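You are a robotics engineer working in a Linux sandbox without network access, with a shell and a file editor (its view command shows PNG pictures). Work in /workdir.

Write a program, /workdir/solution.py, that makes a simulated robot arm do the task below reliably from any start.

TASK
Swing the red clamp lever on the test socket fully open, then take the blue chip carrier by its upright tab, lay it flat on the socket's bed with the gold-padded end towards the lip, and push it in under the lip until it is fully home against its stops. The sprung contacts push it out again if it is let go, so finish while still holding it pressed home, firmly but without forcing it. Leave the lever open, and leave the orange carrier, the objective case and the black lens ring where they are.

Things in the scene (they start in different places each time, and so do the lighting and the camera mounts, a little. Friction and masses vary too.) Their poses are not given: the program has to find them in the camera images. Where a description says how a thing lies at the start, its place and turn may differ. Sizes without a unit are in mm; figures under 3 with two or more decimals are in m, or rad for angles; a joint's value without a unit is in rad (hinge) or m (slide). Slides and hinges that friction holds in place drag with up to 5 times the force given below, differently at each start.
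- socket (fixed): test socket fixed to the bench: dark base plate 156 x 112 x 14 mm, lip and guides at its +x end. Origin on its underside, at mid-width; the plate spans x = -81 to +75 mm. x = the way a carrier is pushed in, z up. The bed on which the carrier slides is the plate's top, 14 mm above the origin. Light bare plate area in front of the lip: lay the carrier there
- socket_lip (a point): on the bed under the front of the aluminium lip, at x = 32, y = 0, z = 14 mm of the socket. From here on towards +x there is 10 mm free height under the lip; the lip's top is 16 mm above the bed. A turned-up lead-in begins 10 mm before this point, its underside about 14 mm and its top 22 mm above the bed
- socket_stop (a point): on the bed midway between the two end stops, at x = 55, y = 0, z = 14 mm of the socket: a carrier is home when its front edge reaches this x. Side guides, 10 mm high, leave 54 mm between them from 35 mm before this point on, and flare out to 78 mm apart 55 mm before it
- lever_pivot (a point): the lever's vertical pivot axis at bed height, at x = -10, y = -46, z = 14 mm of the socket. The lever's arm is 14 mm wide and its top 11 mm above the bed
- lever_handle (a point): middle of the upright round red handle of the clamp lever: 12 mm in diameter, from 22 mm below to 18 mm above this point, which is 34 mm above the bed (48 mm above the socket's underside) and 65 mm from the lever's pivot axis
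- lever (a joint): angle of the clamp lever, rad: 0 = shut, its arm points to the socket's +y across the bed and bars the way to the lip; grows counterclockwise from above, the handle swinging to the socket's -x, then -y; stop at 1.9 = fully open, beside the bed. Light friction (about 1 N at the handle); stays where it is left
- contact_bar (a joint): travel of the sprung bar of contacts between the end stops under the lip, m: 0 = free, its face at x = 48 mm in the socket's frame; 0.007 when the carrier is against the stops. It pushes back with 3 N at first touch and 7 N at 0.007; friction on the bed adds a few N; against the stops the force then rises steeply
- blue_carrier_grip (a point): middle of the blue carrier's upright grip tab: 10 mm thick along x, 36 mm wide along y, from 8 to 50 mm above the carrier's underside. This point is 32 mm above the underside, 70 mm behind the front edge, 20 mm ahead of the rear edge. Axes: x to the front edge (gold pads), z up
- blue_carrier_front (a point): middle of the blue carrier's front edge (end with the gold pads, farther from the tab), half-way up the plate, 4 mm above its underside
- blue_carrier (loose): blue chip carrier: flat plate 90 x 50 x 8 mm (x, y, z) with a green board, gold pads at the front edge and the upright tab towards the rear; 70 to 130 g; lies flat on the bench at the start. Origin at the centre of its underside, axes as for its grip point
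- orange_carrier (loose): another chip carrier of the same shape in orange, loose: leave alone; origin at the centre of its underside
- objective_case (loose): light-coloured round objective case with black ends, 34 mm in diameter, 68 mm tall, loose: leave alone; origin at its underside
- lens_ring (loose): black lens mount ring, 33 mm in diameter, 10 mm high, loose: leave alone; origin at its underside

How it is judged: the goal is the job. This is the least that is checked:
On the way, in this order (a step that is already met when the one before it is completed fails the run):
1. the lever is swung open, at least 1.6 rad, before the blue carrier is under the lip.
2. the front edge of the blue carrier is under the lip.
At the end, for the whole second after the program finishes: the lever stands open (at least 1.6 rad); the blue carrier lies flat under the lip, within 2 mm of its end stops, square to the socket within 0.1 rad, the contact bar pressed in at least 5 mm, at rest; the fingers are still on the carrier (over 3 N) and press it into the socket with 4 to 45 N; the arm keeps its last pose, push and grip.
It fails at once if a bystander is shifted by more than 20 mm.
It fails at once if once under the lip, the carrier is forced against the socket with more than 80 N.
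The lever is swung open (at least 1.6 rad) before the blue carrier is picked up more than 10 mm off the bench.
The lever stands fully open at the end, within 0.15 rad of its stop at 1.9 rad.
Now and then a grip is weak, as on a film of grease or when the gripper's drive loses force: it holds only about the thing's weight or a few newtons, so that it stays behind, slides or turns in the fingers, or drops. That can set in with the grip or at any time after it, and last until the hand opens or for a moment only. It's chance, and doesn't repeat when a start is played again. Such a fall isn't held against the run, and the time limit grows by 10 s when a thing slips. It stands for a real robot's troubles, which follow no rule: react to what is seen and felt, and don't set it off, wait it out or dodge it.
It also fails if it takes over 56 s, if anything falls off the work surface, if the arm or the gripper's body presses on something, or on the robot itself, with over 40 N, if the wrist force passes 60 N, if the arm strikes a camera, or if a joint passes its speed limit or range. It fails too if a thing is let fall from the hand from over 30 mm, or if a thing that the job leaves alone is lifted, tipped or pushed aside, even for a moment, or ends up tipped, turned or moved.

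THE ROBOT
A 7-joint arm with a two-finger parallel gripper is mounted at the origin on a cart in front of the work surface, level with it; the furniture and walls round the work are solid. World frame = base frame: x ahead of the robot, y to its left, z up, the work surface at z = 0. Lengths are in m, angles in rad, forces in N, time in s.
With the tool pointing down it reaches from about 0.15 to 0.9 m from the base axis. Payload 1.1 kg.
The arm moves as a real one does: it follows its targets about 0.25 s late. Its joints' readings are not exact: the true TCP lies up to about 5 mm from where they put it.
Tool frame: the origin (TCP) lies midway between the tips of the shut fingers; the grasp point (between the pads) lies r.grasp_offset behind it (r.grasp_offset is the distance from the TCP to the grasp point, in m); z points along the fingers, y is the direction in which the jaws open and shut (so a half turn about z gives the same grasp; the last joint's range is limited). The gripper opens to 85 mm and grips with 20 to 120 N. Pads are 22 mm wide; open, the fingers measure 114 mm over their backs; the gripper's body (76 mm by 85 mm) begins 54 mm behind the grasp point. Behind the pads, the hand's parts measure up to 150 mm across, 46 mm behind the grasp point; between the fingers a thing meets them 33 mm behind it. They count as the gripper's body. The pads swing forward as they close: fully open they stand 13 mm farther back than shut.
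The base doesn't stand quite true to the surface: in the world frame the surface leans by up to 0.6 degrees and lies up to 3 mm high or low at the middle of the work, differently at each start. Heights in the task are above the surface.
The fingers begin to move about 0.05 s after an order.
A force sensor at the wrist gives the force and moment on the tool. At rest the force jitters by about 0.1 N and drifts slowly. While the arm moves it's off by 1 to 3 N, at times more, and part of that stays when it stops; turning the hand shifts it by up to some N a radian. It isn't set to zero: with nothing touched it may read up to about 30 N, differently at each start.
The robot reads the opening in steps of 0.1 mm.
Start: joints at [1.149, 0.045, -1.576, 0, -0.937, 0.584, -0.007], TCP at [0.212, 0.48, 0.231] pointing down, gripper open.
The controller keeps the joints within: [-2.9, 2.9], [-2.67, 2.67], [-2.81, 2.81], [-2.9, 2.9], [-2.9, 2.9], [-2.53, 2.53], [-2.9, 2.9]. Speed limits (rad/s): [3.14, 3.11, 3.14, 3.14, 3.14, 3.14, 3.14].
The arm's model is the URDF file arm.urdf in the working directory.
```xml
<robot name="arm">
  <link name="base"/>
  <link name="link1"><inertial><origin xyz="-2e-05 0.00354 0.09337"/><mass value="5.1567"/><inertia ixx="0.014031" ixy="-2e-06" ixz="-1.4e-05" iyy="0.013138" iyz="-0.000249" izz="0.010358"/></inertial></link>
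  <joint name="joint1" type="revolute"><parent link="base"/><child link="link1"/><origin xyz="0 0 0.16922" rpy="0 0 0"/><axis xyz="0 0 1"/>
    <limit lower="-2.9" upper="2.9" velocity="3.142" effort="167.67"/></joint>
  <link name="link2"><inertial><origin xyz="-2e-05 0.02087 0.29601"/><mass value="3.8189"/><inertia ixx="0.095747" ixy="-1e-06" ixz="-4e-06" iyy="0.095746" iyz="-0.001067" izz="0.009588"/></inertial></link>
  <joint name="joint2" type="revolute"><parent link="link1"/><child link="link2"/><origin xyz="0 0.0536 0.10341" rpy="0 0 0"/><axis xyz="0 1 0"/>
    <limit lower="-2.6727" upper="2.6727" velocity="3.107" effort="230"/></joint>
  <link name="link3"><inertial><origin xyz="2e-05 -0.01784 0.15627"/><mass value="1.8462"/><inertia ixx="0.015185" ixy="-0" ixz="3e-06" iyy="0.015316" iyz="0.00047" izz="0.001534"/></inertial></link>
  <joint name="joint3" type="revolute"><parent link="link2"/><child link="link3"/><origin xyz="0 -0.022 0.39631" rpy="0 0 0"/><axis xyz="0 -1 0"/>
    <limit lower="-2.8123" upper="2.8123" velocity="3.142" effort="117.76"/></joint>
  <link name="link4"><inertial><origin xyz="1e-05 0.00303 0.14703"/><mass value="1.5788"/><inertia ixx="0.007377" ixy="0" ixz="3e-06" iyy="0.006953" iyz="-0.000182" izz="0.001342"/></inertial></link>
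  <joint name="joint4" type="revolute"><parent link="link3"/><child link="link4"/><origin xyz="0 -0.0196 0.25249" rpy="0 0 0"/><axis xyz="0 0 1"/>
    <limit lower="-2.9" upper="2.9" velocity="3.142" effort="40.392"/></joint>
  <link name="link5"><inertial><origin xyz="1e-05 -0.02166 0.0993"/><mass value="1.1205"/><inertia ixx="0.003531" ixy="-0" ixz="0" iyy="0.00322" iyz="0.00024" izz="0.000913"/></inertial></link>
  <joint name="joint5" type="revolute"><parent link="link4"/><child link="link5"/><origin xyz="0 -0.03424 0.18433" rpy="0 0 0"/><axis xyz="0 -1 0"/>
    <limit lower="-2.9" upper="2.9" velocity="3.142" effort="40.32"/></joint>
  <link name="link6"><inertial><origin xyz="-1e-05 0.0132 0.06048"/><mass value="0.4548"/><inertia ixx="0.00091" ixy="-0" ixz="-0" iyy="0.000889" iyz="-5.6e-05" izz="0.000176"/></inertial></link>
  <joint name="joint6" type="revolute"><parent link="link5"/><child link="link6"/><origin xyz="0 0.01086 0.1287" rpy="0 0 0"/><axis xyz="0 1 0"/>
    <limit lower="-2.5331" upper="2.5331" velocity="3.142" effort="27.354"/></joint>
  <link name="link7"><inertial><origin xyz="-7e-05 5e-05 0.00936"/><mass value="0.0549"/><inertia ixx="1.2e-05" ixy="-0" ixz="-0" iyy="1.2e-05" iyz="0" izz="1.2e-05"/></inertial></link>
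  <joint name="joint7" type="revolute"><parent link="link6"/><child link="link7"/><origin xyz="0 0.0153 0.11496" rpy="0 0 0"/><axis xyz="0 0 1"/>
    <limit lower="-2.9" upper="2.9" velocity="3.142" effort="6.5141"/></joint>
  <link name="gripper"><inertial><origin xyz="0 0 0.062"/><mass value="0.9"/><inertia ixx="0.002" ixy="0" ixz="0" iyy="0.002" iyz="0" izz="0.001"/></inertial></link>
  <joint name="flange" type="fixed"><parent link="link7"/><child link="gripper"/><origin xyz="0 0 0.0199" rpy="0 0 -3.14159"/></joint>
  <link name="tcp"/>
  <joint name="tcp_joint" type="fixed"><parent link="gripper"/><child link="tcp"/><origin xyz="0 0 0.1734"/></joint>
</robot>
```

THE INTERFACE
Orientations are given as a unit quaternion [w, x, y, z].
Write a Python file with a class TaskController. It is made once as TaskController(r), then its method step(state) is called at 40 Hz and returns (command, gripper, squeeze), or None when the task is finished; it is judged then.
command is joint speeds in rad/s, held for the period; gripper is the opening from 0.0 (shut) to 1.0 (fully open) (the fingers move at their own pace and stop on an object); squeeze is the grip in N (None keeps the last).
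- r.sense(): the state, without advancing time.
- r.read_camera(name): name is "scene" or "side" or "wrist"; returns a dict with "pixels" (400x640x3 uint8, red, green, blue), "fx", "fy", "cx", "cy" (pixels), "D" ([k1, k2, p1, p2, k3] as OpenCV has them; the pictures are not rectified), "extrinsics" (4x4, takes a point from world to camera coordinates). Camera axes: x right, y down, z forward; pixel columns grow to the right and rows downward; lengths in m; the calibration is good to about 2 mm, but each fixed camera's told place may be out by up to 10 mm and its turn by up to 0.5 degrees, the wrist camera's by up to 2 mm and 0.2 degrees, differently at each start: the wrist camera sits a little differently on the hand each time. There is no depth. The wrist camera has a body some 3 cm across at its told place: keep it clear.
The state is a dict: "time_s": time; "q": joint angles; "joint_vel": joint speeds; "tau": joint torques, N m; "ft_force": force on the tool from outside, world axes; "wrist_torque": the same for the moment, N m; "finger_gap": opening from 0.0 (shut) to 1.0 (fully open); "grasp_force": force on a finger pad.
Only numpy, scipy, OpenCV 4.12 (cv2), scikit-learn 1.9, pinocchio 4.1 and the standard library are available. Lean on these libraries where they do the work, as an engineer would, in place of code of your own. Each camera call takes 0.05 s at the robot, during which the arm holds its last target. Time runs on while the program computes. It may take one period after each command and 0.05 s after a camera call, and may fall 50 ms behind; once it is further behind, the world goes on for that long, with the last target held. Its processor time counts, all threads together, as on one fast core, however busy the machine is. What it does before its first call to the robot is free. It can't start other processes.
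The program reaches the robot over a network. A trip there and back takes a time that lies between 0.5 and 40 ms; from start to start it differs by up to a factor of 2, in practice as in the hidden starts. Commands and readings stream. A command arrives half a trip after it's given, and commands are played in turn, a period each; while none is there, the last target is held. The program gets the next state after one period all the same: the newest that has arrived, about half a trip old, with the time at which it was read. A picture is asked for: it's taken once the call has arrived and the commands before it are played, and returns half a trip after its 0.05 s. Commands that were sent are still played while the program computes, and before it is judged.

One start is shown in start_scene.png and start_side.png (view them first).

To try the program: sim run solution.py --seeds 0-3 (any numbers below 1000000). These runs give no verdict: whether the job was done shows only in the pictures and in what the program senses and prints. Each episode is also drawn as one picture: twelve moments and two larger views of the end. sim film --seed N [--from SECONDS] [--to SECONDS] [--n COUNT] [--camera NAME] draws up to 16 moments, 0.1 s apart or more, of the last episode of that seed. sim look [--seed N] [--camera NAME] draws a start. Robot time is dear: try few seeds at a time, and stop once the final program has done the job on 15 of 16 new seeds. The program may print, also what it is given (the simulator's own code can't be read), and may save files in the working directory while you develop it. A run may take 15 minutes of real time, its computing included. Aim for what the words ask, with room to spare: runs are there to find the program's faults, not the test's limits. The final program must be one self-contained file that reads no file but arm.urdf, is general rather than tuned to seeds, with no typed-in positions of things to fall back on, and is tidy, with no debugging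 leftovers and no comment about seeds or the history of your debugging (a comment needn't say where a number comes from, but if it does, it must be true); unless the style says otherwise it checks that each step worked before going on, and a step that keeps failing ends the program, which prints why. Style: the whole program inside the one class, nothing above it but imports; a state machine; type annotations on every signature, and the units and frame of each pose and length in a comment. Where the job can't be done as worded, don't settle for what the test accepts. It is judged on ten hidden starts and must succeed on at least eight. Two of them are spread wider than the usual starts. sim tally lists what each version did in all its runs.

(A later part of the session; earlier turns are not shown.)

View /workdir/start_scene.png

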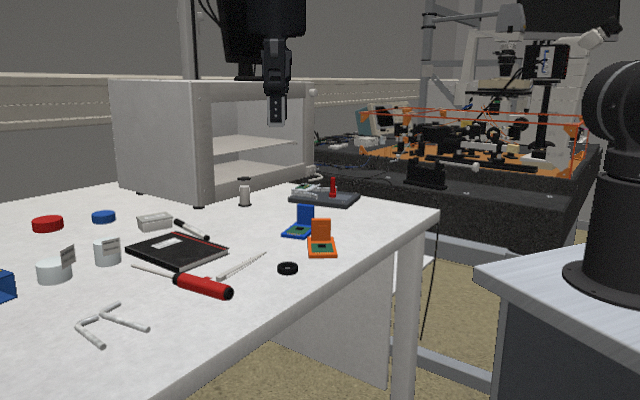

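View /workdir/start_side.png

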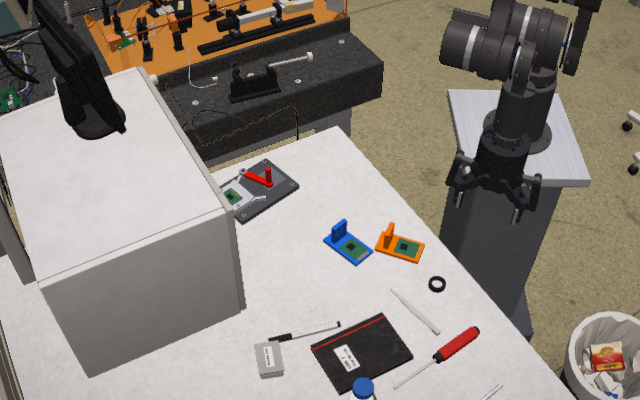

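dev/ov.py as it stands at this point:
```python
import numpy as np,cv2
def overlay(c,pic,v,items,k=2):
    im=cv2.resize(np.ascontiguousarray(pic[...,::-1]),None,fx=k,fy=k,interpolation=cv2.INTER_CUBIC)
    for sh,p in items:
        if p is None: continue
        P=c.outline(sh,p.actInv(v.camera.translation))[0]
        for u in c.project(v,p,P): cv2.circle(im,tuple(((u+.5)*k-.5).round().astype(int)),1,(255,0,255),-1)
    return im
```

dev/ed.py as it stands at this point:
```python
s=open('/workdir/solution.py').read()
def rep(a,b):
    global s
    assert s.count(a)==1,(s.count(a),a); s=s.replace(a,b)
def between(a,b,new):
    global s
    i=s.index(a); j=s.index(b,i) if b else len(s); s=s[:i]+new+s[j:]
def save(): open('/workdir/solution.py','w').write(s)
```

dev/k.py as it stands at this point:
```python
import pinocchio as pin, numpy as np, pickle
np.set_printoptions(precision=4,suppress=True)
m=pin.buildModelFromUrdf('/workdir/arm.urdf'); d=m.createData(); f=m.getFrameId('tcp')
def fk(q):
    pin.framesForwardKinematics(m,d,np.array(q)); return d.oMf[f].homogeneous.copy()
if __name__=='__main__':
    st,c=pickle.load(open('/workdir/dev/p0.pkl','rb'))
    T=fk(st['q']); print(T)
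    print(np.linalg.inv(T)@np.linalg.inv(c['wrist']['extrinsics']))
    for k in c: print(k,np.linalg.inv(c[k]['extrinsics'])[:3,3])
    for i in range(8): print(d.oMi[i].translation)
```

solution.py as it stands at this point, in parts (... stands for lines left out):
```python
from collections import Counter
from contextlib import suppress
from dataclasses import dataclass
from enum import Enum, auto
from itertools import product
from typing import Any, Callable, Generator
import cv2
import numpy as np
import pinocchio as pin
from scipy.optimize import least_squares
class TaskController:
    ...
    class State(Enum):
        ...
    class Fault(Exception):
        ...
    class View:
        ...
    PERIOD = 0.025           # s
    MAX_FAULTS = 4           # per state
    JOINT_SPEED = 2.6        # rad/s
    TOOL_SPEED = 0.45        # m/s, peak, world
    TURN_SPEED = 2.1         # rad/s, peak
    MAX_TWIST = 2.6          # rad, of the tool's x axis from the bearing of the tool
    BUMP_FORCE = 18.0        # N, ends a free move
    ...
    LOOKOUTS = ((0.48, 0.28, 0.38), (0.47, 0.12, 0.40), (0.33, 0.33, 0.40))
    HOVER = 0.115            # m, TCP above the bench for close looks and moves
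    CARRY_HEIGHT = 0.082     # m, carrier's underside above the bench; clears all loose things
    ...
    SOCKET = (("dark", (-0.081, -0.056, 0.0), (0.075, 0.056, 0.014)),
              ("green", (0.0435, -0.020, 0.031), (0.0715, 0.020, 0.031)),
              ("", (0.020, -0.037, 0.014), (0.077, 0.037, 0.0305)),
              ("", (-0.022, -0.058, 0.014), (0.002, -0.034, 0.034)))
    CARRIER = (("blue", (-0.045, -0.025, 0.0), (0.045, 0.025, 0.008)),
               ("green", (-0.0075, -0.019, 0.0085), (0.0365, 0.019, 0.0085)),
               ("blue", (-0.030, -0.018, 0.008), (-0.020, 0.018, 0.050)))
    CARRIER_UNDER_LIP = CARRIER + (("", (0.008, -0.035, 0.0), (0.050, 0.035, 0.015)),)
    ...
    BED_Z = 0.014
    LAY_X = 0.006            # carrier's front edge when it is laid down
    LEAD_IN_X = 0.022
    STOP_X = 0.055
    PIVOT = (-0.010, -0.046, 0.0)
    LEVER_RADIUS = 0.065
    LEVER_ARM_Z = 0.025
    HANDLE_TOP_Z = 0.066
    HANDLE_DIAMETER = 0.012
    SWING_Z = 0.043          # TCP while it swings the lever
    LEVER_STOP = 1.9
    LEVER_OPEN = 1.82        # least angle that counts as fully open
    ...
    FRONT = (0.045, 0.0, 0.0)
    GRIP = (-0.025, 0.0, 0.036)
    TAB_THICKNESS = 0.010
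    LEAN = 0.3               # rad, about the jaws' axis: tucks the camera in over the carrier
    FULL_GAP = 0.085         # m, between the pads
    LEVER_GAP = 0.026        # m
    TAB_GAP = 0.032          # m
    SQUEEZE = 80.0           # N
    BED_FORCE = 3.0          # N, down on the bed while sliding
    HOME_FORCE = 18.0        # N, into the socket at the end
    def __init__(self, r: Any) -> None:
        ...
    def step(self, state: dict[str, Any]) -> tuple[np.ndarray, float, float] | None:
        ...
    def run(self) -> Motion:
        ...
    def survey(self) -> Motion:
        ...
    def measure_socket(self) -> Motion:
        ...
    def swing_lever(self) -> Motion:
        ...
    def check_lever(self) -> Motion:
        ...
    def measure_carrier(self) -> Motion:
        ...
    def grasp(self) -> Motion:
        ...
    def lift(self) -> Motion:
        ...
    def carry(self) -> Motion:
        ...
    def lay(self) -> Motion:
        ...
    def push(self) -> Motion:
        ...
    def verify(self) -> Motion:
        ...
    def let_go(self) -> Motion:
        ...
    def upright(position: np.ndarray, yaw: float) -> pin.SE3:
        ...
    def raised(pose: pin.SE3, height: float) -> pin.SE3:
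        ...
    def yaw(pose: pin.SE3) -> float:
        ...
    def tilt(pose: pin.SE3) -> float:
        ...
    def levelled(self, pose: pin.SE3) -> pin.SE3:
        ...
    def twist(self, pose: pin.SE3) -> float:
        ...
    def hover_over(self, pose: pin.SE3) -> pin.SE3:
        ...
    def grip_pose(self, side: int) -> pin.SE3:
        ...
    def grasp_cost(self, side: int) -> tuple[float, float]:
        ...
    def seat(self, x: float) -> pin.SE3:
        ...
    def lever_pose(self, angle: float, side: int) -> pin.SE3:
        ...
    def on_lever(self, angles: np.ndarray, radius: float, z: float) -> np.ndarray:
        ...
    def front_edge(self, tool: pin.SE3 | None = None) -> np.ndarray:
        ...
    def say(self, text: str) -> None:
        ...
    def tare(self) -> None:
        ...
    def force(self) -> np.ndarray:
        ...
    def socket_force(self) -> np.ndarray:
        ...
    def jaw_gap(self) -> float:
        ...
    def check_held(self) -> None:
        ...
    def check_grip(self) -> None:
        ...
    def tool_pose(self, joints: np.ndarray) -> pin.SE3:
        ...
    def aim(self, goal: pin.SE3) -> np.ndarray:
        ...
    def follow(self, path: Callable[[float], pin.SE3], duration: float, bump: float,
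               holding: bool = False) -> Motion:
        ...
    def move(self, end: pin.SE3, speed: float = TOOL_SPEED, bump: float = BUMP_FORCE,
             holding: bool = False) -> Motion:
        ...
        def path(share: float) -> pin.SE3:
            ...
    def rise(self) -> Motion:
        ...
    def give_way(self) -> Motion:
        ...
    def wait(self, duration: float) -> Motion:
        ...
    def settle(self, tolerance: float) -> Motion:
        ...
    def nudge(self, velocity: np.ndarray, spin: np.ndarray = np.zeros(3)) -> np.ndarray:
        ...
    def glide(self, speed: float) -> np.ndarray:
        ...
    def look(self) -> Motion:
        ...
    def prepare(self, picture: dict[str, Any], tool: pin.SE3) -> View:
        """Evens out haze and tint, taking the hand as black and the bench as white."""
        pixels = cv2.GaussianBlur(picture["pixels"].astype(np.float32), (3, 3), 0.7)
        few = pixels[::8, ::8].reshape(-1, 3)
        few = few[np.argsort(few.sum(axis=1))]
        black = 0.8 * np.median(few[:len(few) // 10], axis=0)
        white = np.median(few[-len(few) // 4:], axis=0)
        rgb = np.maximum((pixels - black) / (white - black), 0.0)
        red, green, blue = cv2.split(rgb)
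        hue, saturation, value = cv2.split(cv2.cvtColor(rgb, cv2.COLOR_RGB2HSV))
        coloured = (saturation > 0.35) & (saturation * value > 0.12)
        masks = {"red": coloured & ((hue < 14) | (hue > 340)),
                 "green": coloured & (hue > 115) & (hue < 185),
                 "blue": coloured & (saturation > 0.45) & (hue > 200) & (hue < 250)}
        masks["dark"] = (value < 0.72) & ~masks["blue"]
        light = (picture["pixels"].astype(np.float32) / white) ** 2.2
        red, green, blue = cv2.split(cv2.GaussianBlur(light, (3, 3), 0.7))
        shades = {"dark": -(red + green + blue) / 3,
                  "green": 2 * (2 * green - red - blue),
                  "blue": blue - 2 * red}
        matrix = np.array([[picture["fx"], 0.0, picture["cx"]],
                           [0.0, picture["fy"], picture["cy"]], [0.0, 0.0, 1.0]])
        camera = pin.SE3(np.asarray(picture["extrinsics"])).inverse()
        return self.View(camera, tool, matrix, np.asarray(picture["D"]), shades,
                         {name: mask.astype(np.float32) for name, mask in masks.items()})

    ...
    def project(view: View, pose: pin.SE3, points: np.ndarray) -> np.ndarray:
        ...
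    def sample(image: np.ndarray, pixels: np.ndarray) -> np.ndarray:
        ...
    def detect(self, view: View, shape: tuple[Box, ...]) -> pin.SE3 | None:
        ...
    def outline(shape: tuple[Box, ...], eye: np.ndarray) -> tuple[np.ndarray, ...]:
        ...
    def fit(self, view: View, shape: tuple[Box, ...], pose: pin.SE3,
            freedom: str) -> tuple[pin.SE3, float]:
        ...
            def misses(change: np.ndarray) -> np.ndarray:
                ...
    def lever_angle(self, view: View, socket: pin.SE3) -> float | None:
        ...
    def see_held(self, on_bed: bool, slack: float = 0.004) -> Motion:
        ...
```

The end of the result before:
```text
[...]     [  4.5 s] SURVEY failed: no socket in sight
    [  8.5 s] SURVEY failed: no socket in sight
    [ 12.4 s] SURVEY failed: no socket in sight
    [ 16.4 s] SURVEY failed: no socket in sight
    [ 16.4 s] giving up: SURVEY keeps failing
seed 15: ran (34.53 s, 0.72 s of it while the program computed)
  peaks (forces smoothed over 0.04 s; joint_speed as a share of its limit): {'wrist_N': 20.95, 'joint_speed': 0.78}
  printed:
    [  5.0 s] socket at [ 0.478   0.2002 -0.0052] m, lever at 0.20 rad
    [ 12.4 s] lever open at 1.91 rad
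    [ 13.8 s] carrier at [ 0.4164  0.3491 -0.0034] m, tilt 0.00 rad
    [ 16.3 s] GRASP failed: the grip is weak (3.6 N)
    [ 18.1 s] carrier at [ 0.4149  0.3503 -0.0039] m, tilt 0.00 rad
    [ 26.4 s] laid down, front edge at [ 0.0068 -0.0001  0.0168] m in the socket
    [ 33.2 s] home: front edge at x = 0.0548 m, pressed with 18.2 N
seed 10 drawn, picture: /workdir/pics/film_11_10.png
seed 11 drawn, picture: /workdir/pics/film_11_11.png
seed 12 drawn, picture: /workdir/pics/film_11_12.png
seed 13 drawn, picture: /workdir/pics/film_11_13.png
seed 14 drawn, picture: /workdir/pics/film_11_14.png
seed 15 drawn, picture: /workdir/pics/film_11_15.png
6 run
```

```bash
cd /workdir; cat > dev/t3.py <<'E'
import sys,glob,pickle,time,numpy as np,cv2,types
sys.path[:0]=['.','dev']
from solution import *; from ov import *
c=TaskController(types.SimpleNamespace(grasp_offset=.0187)); o=[]
for f in sorted(glob.glob('dev/r_*.pkl')):
    L,P,F=pickle.load(open(f,'rb'))
    nm,t,pic,T=P[0]; v=c.prepare(pic,pin.SE3(T))
    print(f,[p[0] for p in P[:3]],[(x[1],round(x[5],2)) for x in F if x[0]==0])
    if P[1][0]=='survey':
        m=np.dstack([v.masks[k] for k in ('blue','green','red')])*255+v.masks['dark'][...,None]*60
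        o.append(np.hstack([overlay(c,pic['pixels'],v,[(c.SOCKET,pin.SE3(x[4])) for x in F if x[0]==0 and x[1]],3)[150:850,600:1400],cv2.resize(np.clip(m,0,255).astype(np.uint8),None,fx=3,fy=3)[150:850,600:1400]]))
cv2.imwrite('dev/m.png',np.vstack(o))
E
python3 dev/t3.py
```

View /workdir/dev/m.png

```text
dev/r_1799215478195876019.pkl ['survey', 'measure_socket', 'check_lever'] [(True, 0.98), (True, 1.0), (False, 1.0), (False, 1.0)]
dev/r_1799215706922035231.pkl ['survey', 'measure_socket', 'check_lever'] [(True, 1.0), (True, 1.0), (False, 1.0), (False, 1.0)]
dev/r_1799215774721861022.pkl ['survey', 'measure_socket', 'check_lever'] [(True, 0.98), (True, 1.0), (False, 1.0), (False, 1.0)]
dev/r_1799215774845676651.pkl ['survey', 'measure_socket', 'check_lever'] [(True, 1.0), (True, 1.0), (False, 1.0), (False, 1.0)]
dev/r_1799215774845681871.pkl ['survey', 'measure_socket', 'check_lever'] [(True, 0.88), (True, 1.0), (False, 0.99), (False, 1.0)]
dev/r_1799215774935649566.pkl ['survey', 'measure_socket', 'check_lever'] [(True, 1.0), (True, 1.0), (False, 1.0), (False, 1.0)]
dev/r_1799215806767314647.pkl ['survey', 'survey', 'measure_socket'] [(False, 1.0), (False, 1.0)]
dev/r_1799215806872432676.pkl ['survey', 'survey', 'survey'] []
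```

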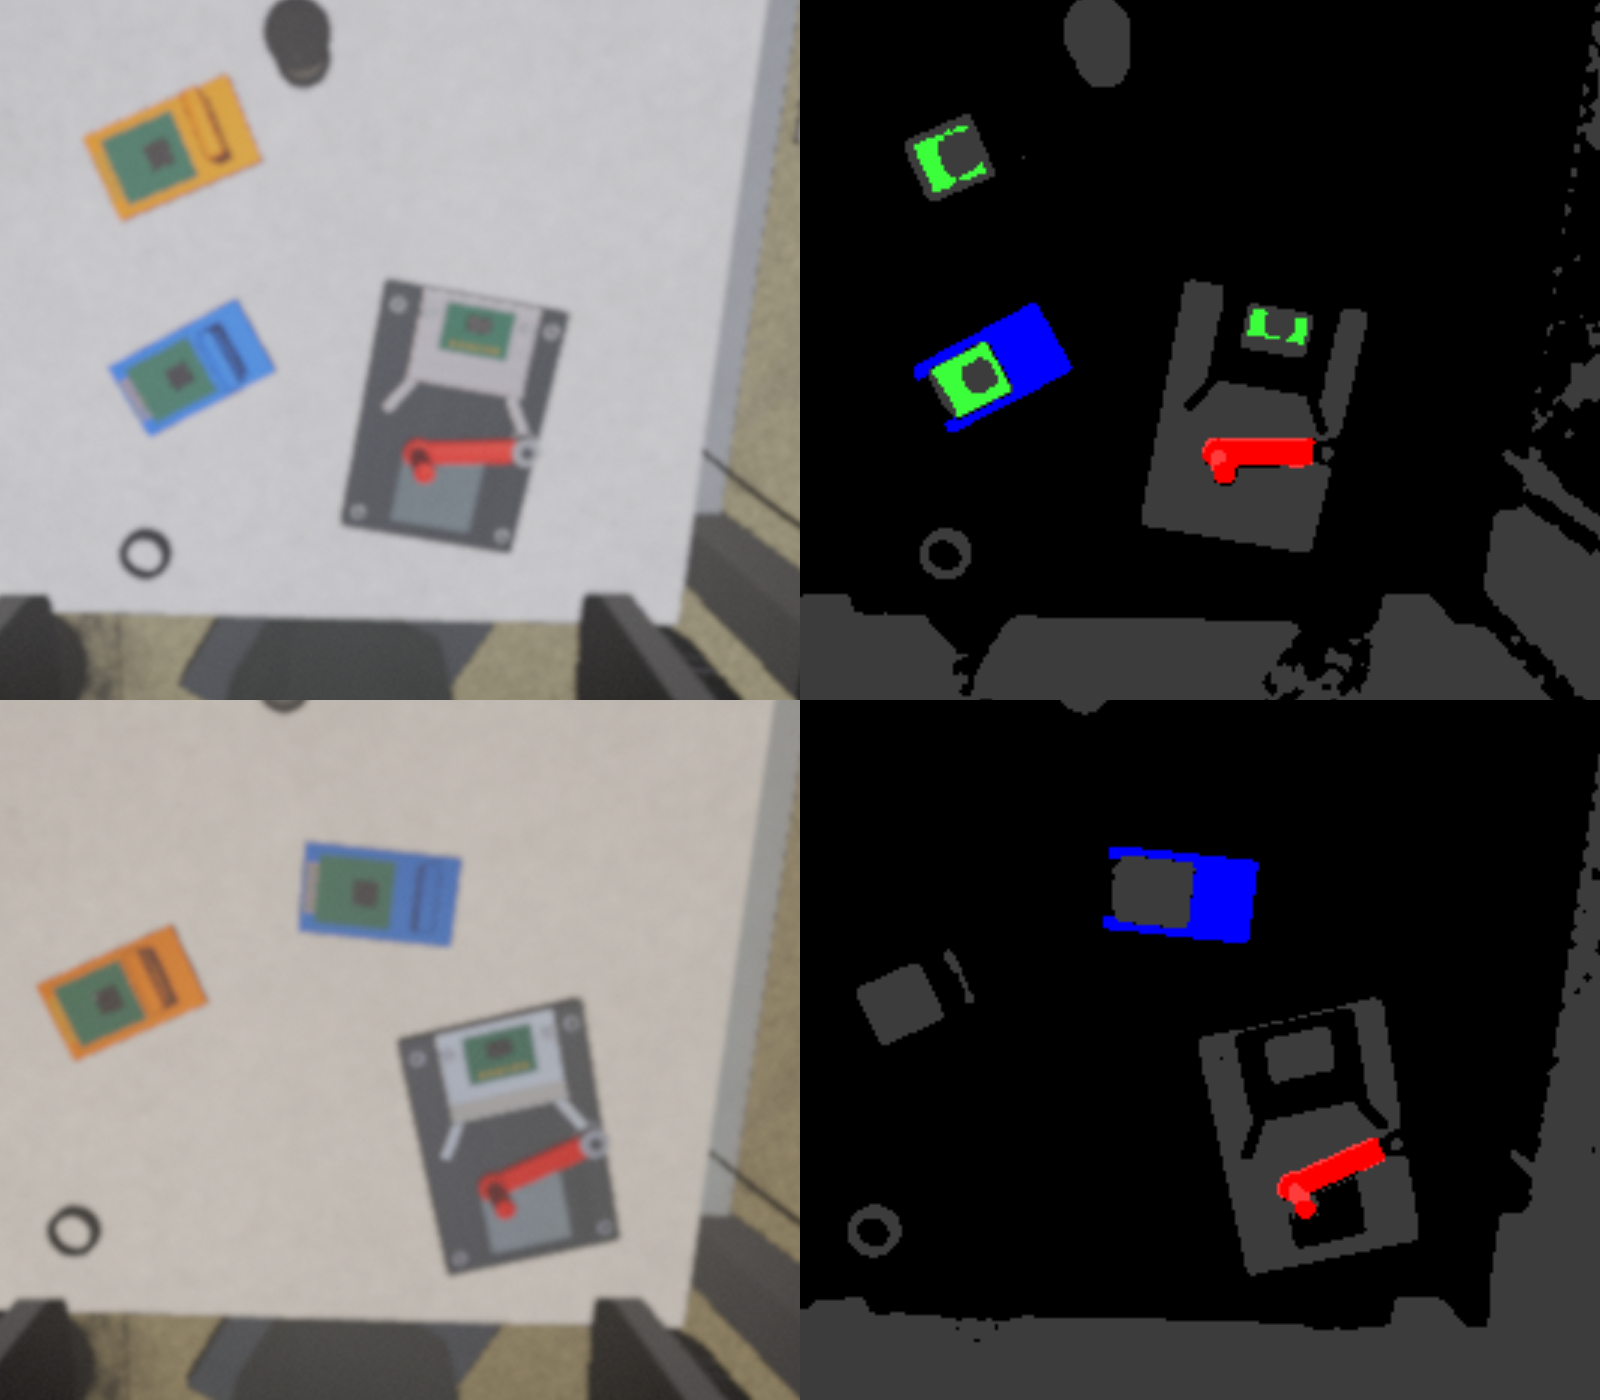

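```bash
cd /workdir; python3 - <<'E'
import sys; sys.path.insert(0,'dev')
from ed import *
between("        red, green, blue = cv2.split(rgb)","        light = ",'''        hue, saturation, value = cv2.split(cv2.cvtColor(rgb, cv2.COLOR_RGB2HSV))
        chroma = saturation * value
        masks = {"red": (chroma > 0.22) & ((hue < 14) | (hue > 335)),
                 "green": (chroma > 0.08) & (hue > 90) & (hue < 180) & (value < 0.85),
                 "blue": (chroma > 0.2) & (hue > 198) & (hue < 250)}
        masks["dark"] = (value < 0.78) & (chroma < 0.2)
''')
save()
E
mkdir -p dev/w; for s in $(seq 10 69); do f=$(sim look --seed $s --camera wrist | awk '{print $2}'); cp $f dev/w/$s.png; done
cat > dev/t4.py <<'E'
import sys,glob,pickle,time,numpy as np,cv2,types
sys.path[:0]=['.','dev']
from solution import *; from ov import *
np.set_printoptions(precision=2,suppress=True)
c=TaskController(types.SimpleNamespace(grasp_offset=.0187)); o=[]
st,cam=pickle.load(open('dev/p0.pkl','rb'))
pics=[(f,dict(cam['wrist'],pixels=cv2.imread(f)[...,::-1].copy())) for f in sorted(glob.glob('dev/w/*.png'))]
pics+=[(f[-10:],p[2]) for f in sorted(glob.glob('dev/r_*.pkl')) for p in pickle.load(open(f,'rb'))[1][:1]]
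for f,pic in pics:
    t=time.process_time(); v=c.prepare(pic,pin.SE3.Identity()); out=f
    px=pic['pixels'].astype(np.float32); few=px[::8,::8].reshape(-1,3); few=few[np.argsort(few.sum(1))]
    b=.8*np.median(few[:400],0); w=np.median(few[-1000:],0); h=cv2.cvtColor(np.maximum((px-b)/(w-b),0),cv2.COLOR_RGB2HSV); h[...,1]*=h[...,2]
    for sh,pts in ((c.CARRIER,[[.028,0,.008],[-.039,0,.008]]),(c.SOCKET,[[.06,.014,.031],[-.05,.038,.014],[-.062,0,.014]])):
        p=c.detect(v,sh)
        if p is None: out+=' | None'; continue
        out+=f" | {c.fit(v,sh,p,'xyzY')[1]:.2f} u{p.translation@[.866,.5,0]:.2f} v{p.translation@[-.5,.866,0]:.2f} y{c.yaw(p):.1f} "+str(c.sample(h,c.project(v,p,np.array(pts))[None])[0].ravel())
    print(out,round(time.process_time()-t,2))
    if f.startswith('dev/w'):
        m=np.dstack([v.masks[k] for k in ('blue','green','red')])*255+v.masks['dark'][...,None]*60
        o.append(cv2.resize(np.hstack([pic['pixels'][...,::-1][:330,400:],np.clip(m,0,255).astype(np.uint8)[:330,400:]]),None,fx=.6,fy=.6))
cv2.imwrite('dev/m.png',np.vstack([np.hstack(o[i:i+6]) for i in range(0,60,6)]))
E
python3 dev/t4.py
```

View /workdir/dev/m.png

```text
dev/w/10.png | 1.00 u0.65 v0.13 y2.1 [151.37   0.31   0.52 217.7    0.44   0.45] | None 0.15
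dev/w/11.png | 1.00 u0.54 v0.08 y2.9 [153.71   0.31   0.49 225.92   0.36   0.36] | 0.60 u0.47 v-0.08 y0.3 [152.26   0.32   0.48   0.     0.     0.   245.6    0.03   0.12] 0.23
dev/w/12.png | 1.00 u0.61 v0.02 y3.0 [153.23   0.31   0.55 219.7    0.3    0.3 ] | None 0.12
dev/w/13.png | 1.00 u0.59 v0.13 y2.4 [152.31   0.29   0.6  220.82   0.32   0.46] | None 0.12
dev/w/14.png | 0.81 u0.64 v-0.03 y2.0 [149.76   0.17   0.53 224.8    0.2    0.43] | 0.57 u0.49 v-0.11 y0.7 [148.36   0.18   0.51 158.45   0.01   0.15 184.39   0.02   0.11] 0.21
dev/w/15.png | 1.00 u0.53 v0.09 y2.6 [157.46   0.25   0.58 223.44   0.31   0.46] | 0.68 u0.50 v-0.07 y0.4 [156.11   0.29   0.55 215.84   0.05   0.37 264.65   0.02   0.11] 0.21
dev/w/16.png | 1.00 u0.53 v0.05 y2.0 [155.09   0.21   0.58 223.45   0.2    0.47] | None 0.13
dev/w/17.png | 1.00 u0.56 v0.10 y3.0 [160.31   0.29   0.49 218.44   0.33   0.33] | 0.70 u0.53 v-0.05 y0.5 [158.45   0.29   0.48 217.14   0.07   0.36 203.77   0.11   0.71] 0.21
dev/w/18.png | 1.00 u0.57 v0.05 y2.0 [149.97   0.31   0.55 218.26   0.45   0.45] | None 0.13
dev/w/19.png | 0.92 u0.64 v0.01 y1.9 [157.96   0.31   0.55 219.23   0.31   0.31] | None 0.2
dev/w/20.png | 1.00 u0.57 v0.11 y2.5 [153.13   0.27   0.47 218.68   0.44   0.44] | 0.83 u0.59 v-0.05 y0.6 [143.55   0.13   0.46 177.64   0.02   0.36 220.86   0.06   0.62] 0.3
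dev/w/21.png | 1.00 u0.53 v0.02 y2.6 [149.98   0.33   0.59 219.93   0.25   0.25] | None 0.13
dev/w/22.png | 0.95 u0.59 v0.02 y2.2 [151.55   0.3    0.53 215.26   0.38   0.39] | None 0.13
dev/w/23.png | None | 0.73 u0.50 v-0.04 y0.4 [148.72   0.33   0.56 247.39   0.04   0.35 270.21   0.01   0.06] 0.13
dev/w/24.png | 1.00 u0.48 v0.07 y2.7 [154.94   0.3    0.55 218.41   0.34   0.35] | None 0.27
dev/w/25.png | 1.00 u0.59 v0.16 y1.8 [152.85   0.33   0.52 219.45   0.36   0.36] | 0.55 u0.46 v-0.09 y0.5 [152.46   0.31   0.5    0.     0.     0.   176.17   0.02   0.05] 0.21
dev/w/26.png | 1.00 u0.54 v0.10 y2.5 [153.45   0.31   0.57 216.83   0.5    0.51] | 0.59 u0.47 v-0.06 y0.7 [153.43   0.3    0.57 251.05   0.02   0.04 244.89   0.01   0.04] 0.22
dev/w/27.png | 0.99 u0.64 v0.06 y2.6 [154.35   0.32   0.57 220.22   0.33   0.33] | 0.59 u0.47 v-0.06 y0.5 [154.17   0.32   0.57 206.57   0.01   0.04 209.1    0.03   0.19] 0.21
dev/w/28.png | 1.00 u0.53 v0.05 y2.5 [153.53   0.31   0.52 218.25   0.38   0.38] | None 0.13
dev/w/29.png | 1.00 u0.53 v0.07 y1.8 [152.22   0.28   0.49 219.01   0.39   0.39] | 0.73 u0.52 v-0.07 y0.5 [151.86   0.27   0.46 208.71   0.04   0.39 281.09   0.02   0.04] 0.21
dev/w/30.png | 1.00 u0.49 v0.09 y2.3 [158.15   0.33   0.59 216.4    0.42   0.42] | None 0.13
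dev/w/31.png | 1.00 u0.60 v0.18 y-3.1 [156.62   0.29   0.53 217.22   0.39   0.41] | 0.55 u0.47 v-0.08 y0.5 [157.72   0.29   0.53 150.12   0.01   0.04 215.3    0.01   0.2 ] 0.22
dev/w/32.png | 1.00 u0.64 v0.08 y2.6 [154.33   0.3    0.55 223.05   0.28   0.28] | 0.62 u0.50 v-0.09 y0.8 [153.37   0.29   0.54 162.92   0.01   0.05 302.75   0.01   0.03] 0.21
dev/w/33.png | 1.00 u0.64 v0.07 y1.9 [151.11   0.28   0.49 217.53   0.39   0.39] | None 0.17
dev/w/34.png | 1.00 u0.55 v0.07 y2.1 [157.28   0.29   0.49 217.47   0.46   0.46] | None 0.12
dev/w/35.png | 1.00 u0.56 v0.10 y2.5 [160.21   0.3    0.51 217.23   0.46   0.46] | None 0.18
dev/w/36.png | 1.00 u0.61 v0.08 y2.0 [156.15   0.31   0.49 214.22   0.49   0.49] | 0.60 u0.49 v-0.08 y0.5 [155.93   0.31   0.49 153.35   0.01   0.03 176.22   0.01   0.02] 0.21
dev/w/37.png | 1.00 u0.56 v0.01 y1.9 [153.4    0.29   0.53 218.07   0.43   0.44] | None 0.13
dev/w/38.png | 1.00 u0.58 v0.14 y2.6 [151.26   0.23   0.57 223.01   0.23   0.47] | None 0.13
dev/w/39.png | 0.93 u0.63 v0.03 y2.6 [156.33   0.32   0.54 217.32   0.37   0.39] | None 0.13
dev/w/40.png | 0.93 u0.65 v0.04 y2.5 [149.79   0.34   0.58 220.32   0.31   0.31] | 0.60 u0.52 v-0.12 y0.4 [150.38   0.34   0.57 209.98   0.05   0.35 215.88   0.03   0.17] 0.22
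dev/w/41.png | None | 0.58 u0.54 v-0.10 y0.7 [150.85   0.28   0.5  229.71   0.03   0.35 203.14   0.07   0.67] 0.15
dev/w/42.png | 0.95 u0.58 v-0.02 y1.8 [151.74   0.31   0.55 220.81   0.4    0.4 ] | None 0.23
dev/w/43.png | 1.00 u0.52 v0.08 y2.6 [156.76   0.35   0.61 215.92   0.44   0.44] | None 0.18
dev/w/44.png | 1.00 u0.64 v0.15 y2.5 [162.92   0.31   0.52 218.51   0.43   0.44] | 0.68 u0.48 v0.02 y0.8 [158.46   0.32   0.51 220.25   0.05   0.35 212.67   0.11   0.66] 0.22
dev/w/45.png | 1.00 u0.62 v0.17 y2.6 [147.86   0.32   0.5  228.05   0.32   0.32] | None 0.2
dev/w/46.png | 1.00 u0.62 v0.15 y2.8 [153.88   0.26   0.53 216.81   0.4    0.41] | 0.69 u0.51 v-0.07 y0.6 [153.81   0.29   0.51 282.92   0.01   0.09 287.74   0.02   0.06] 0.22
dev/w/47.png | 1.00 u0.60 v0.11 y2.8 [151.66   0.32   0.58 216.51   0.47   0.47] | None 0.19
dev/w/48.png | 0.89 u0.63 v0.00 y2.9 [161.39   0.31   0.53 219.03   0.29   0.29] | 0.61 u0.47 v-0.06 y0.3 [161.03   0.31   0.52 214.61   0.01   0.03 269.76   0.01   0.18] 0.23
dev/w/49.png | 0.96 u0.68 v0.09 y2.5 [152.28   0.28   0.56 220.05   0.33   0.38] | 0.67 u0.50 v-0.02 y0.6 [152.06   0.32   0.56 212.89   0.03   0.37 230.75   0.05   0.31] 0.21
dev/w/50.png | 1.00 u0.57 v0.09 y2.3 [150.22   0.32   0.55 219.25   0.56   0.56] | None 0.17
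dev/w/51.png | 0.99 u0.55 v0.11 y2.4 [152.02   0.31   0.54 213.73   0.53   0.53] | None 0.13
dev/w/52.png | 1.00 u0.54 v0.05 y2.4 [150.03   0.35   0.57 219.29   0.62   0.62] | None 0.13
dev/w/53.png | 1.00 u0.69 v0.16 y2.9 [148.03   0.22   0.56 224.34   0.27   0.46] | 0.82 u0.50 v0.08 y0.8 [144.34   0.21   0.57 260.87   0.02   0.43 195.89   0.04   0.7 ] 0.2
dev/w/54.png | 1.00 u0.63 v0.04 y2.3 [153.12   0.33   0.58 217.64   0.37   0.37] | None 0.13
dev/w/55.png | 1.00 u0.62 v0.06 y2.1 [152.56   0.35   0.55 217.26   0.28   0.28] | None 0.17
dev/w/56.png | 1.00 u0.60 v0.12 y2.8 [151.64   0.22   0.6  226.06   0.3    0.56] | None 0.13
dev/w/57.png | 0.84 u0.65 v0.01 y2.5 [151.72   0.29   0.49 218.51   0.37   0.37] | None 0.19
dev/w/58.png | 1.00 u0.48 v0.05 y2.3 [151.84   0.25   0.53 220.64   0.33   0.38] | None 0.31
dev/w/59.png | 0.81 u0.67 v0.00 y1.7 [154.17   0.3    0.5  217.31   0.37   0.37] | None 0.22
dev/w/60.png | 1.00 u0.60 v0.04 y2.6 [153.16   0.3    0.46 223.42   0.35   0.35] | None 0.19
dev/w/61.png | 0.81 u0.66 v0.00 y2.4 [156.16   0.26   0.57 222.47   0.28   0.4 ] | 0.59 u0.53 v-0.14 y0.7 [155.17   0.24   0.51 219.12   0.04   0.38 199.8    0.04   0.56] 0.23
dev/w/62.png | 1.00 u0.50 v0.08 y2.8 [154.08   0.32   0.58 215.03   0.52   0.54] | None 0.21
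dev/w/63.png | 1.00 u0.56 v0.01 y2.7 [157.41   0.32   0.57 220.47   0.29   0.29] | None 0.2
dev/w/64.png | 0.99 u0.62 v0.07 y2.4 [153.4    0.23   0.64 225.56   0.19   0.47] | 0.73 u0.53 v-0.08 y0.4 [152.96   0.33   0.58 210.95   0.03   0.4  191.7    0.04   0.19] 0.22
dev/w/65.png | 1.00 u0.62 v0.10 y2.4 [149.67   0.26   0.51 220.41   0.42   0.42] | 0.72 u0.52 v-0.08 y0.4 [149.53   0.27   0.49 229.71   0.04   0.38 285.17   0.01   0.1 ] 0.22
dev/w/66.png | 0.64 u0.69 v0.01 y2.3 [156.21   0.27   0.54 213.21   0.9    0.99] | None 0.15
dev/w/67.png | 1.00 u0.58 v0.11 y2.0 [162.12   0.31   0.51 216.22   0.46   0.46] | 0.59 u0.47 v-0.07 y0.6 [161.58   0.31   0.5  173.84   0.01   0.04 200.99   0.02   0.05] 0.33
dev/w/68.png | 1.00 u0.62 v0.03 y2.7 [157.49   0.27   0.58 223.54   0.36   0.49] | None 0.12
dev/w/69.png | None | 0.81 u0.57 v-0.07 y0.7 [156.66   0.17   0.55 236.4    0.05   0.43 221.32   0.06   0.62] 0.15
876019.pkl | 1.00 u0.54 v0.07 y1.8 [164.18   0.31   0.53 213.79   0.7    0.95] | 1.00 u0.47 v-0.11 y0.7 [164.6    0.31   0.53 218.01   0.08   0.4  223.74   0.1    0.68] 0.21
035231.pkl | 1.00 u0.69 v-0.06 y2.7 [153.8    0.37   0.62 213.91   0.94   0.96] | 1.00 u0.50 v-0.04 y0.4 [151.4    0.36   0.62 221.31   0.07   0.43 208.52   0.08   0.69] 0.2
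861022.pkl | 1.00 u0.59 v0.14 y2.4 [151.18   0.28   0.63 214.35   0.68   0.99] | 1.00 u0.62 v-0.14 y0.5 [149.83   0.28   0.62 227.95   0.04   0.46 200.15   0.06   0.73] 0.21
676651.pkl | 1.00 u0.61 v0.03 y3.0 [152.56   0.32   0.58 211.94   0.78   1.09] | 1.00 u0.62 v-0.16 y0.4 [152.48   0.32   0.57 228.77   0.04   0.36 223.57   0.05   0.69] 0.21
681871.pkl | 1.00 u0.54 v0.09 y2.9 [154.95   0.33   0.51 212.68   1.     1.03] | 1.00 u0.47 v-0.08 y0.3 [155.67   0.33   0.51 226.64   0.06   0.41 193.89   0.1    0.7 ] 0.21
649566.pkl | 1.00 u0.65 v0.14 y2.1 [152.09   0.33   0.57 213.71   0.83   0.99] | 1.00 u0.54 v-0.14 y0.5 [155.46   0.35   0.58 209.93   0.1    0.47 201.65   0.12   0.7 ] 0.22
314647.pkl | 1.00 u0.54 v0.10 y2.6 [158.11   0.23   0.63 213.49   0.73   1.12] | 1.00 u0.51 v-0.06 y0.4 [157.11   0.24   0.62 221.04   0.04   0.45 199.52   0.08   0.67] 0.21
432676.pkl | 1.00 u0.64 v-0.02 y2.0 [154.82   0.18   0.6  218.75   0.62   0.99] | 1.00 u0.50 v-0.10 y0.8 [160.11   0.2    0.59 223.82   0.05   0.48 213.14   0.13   0.76] 0.2
```

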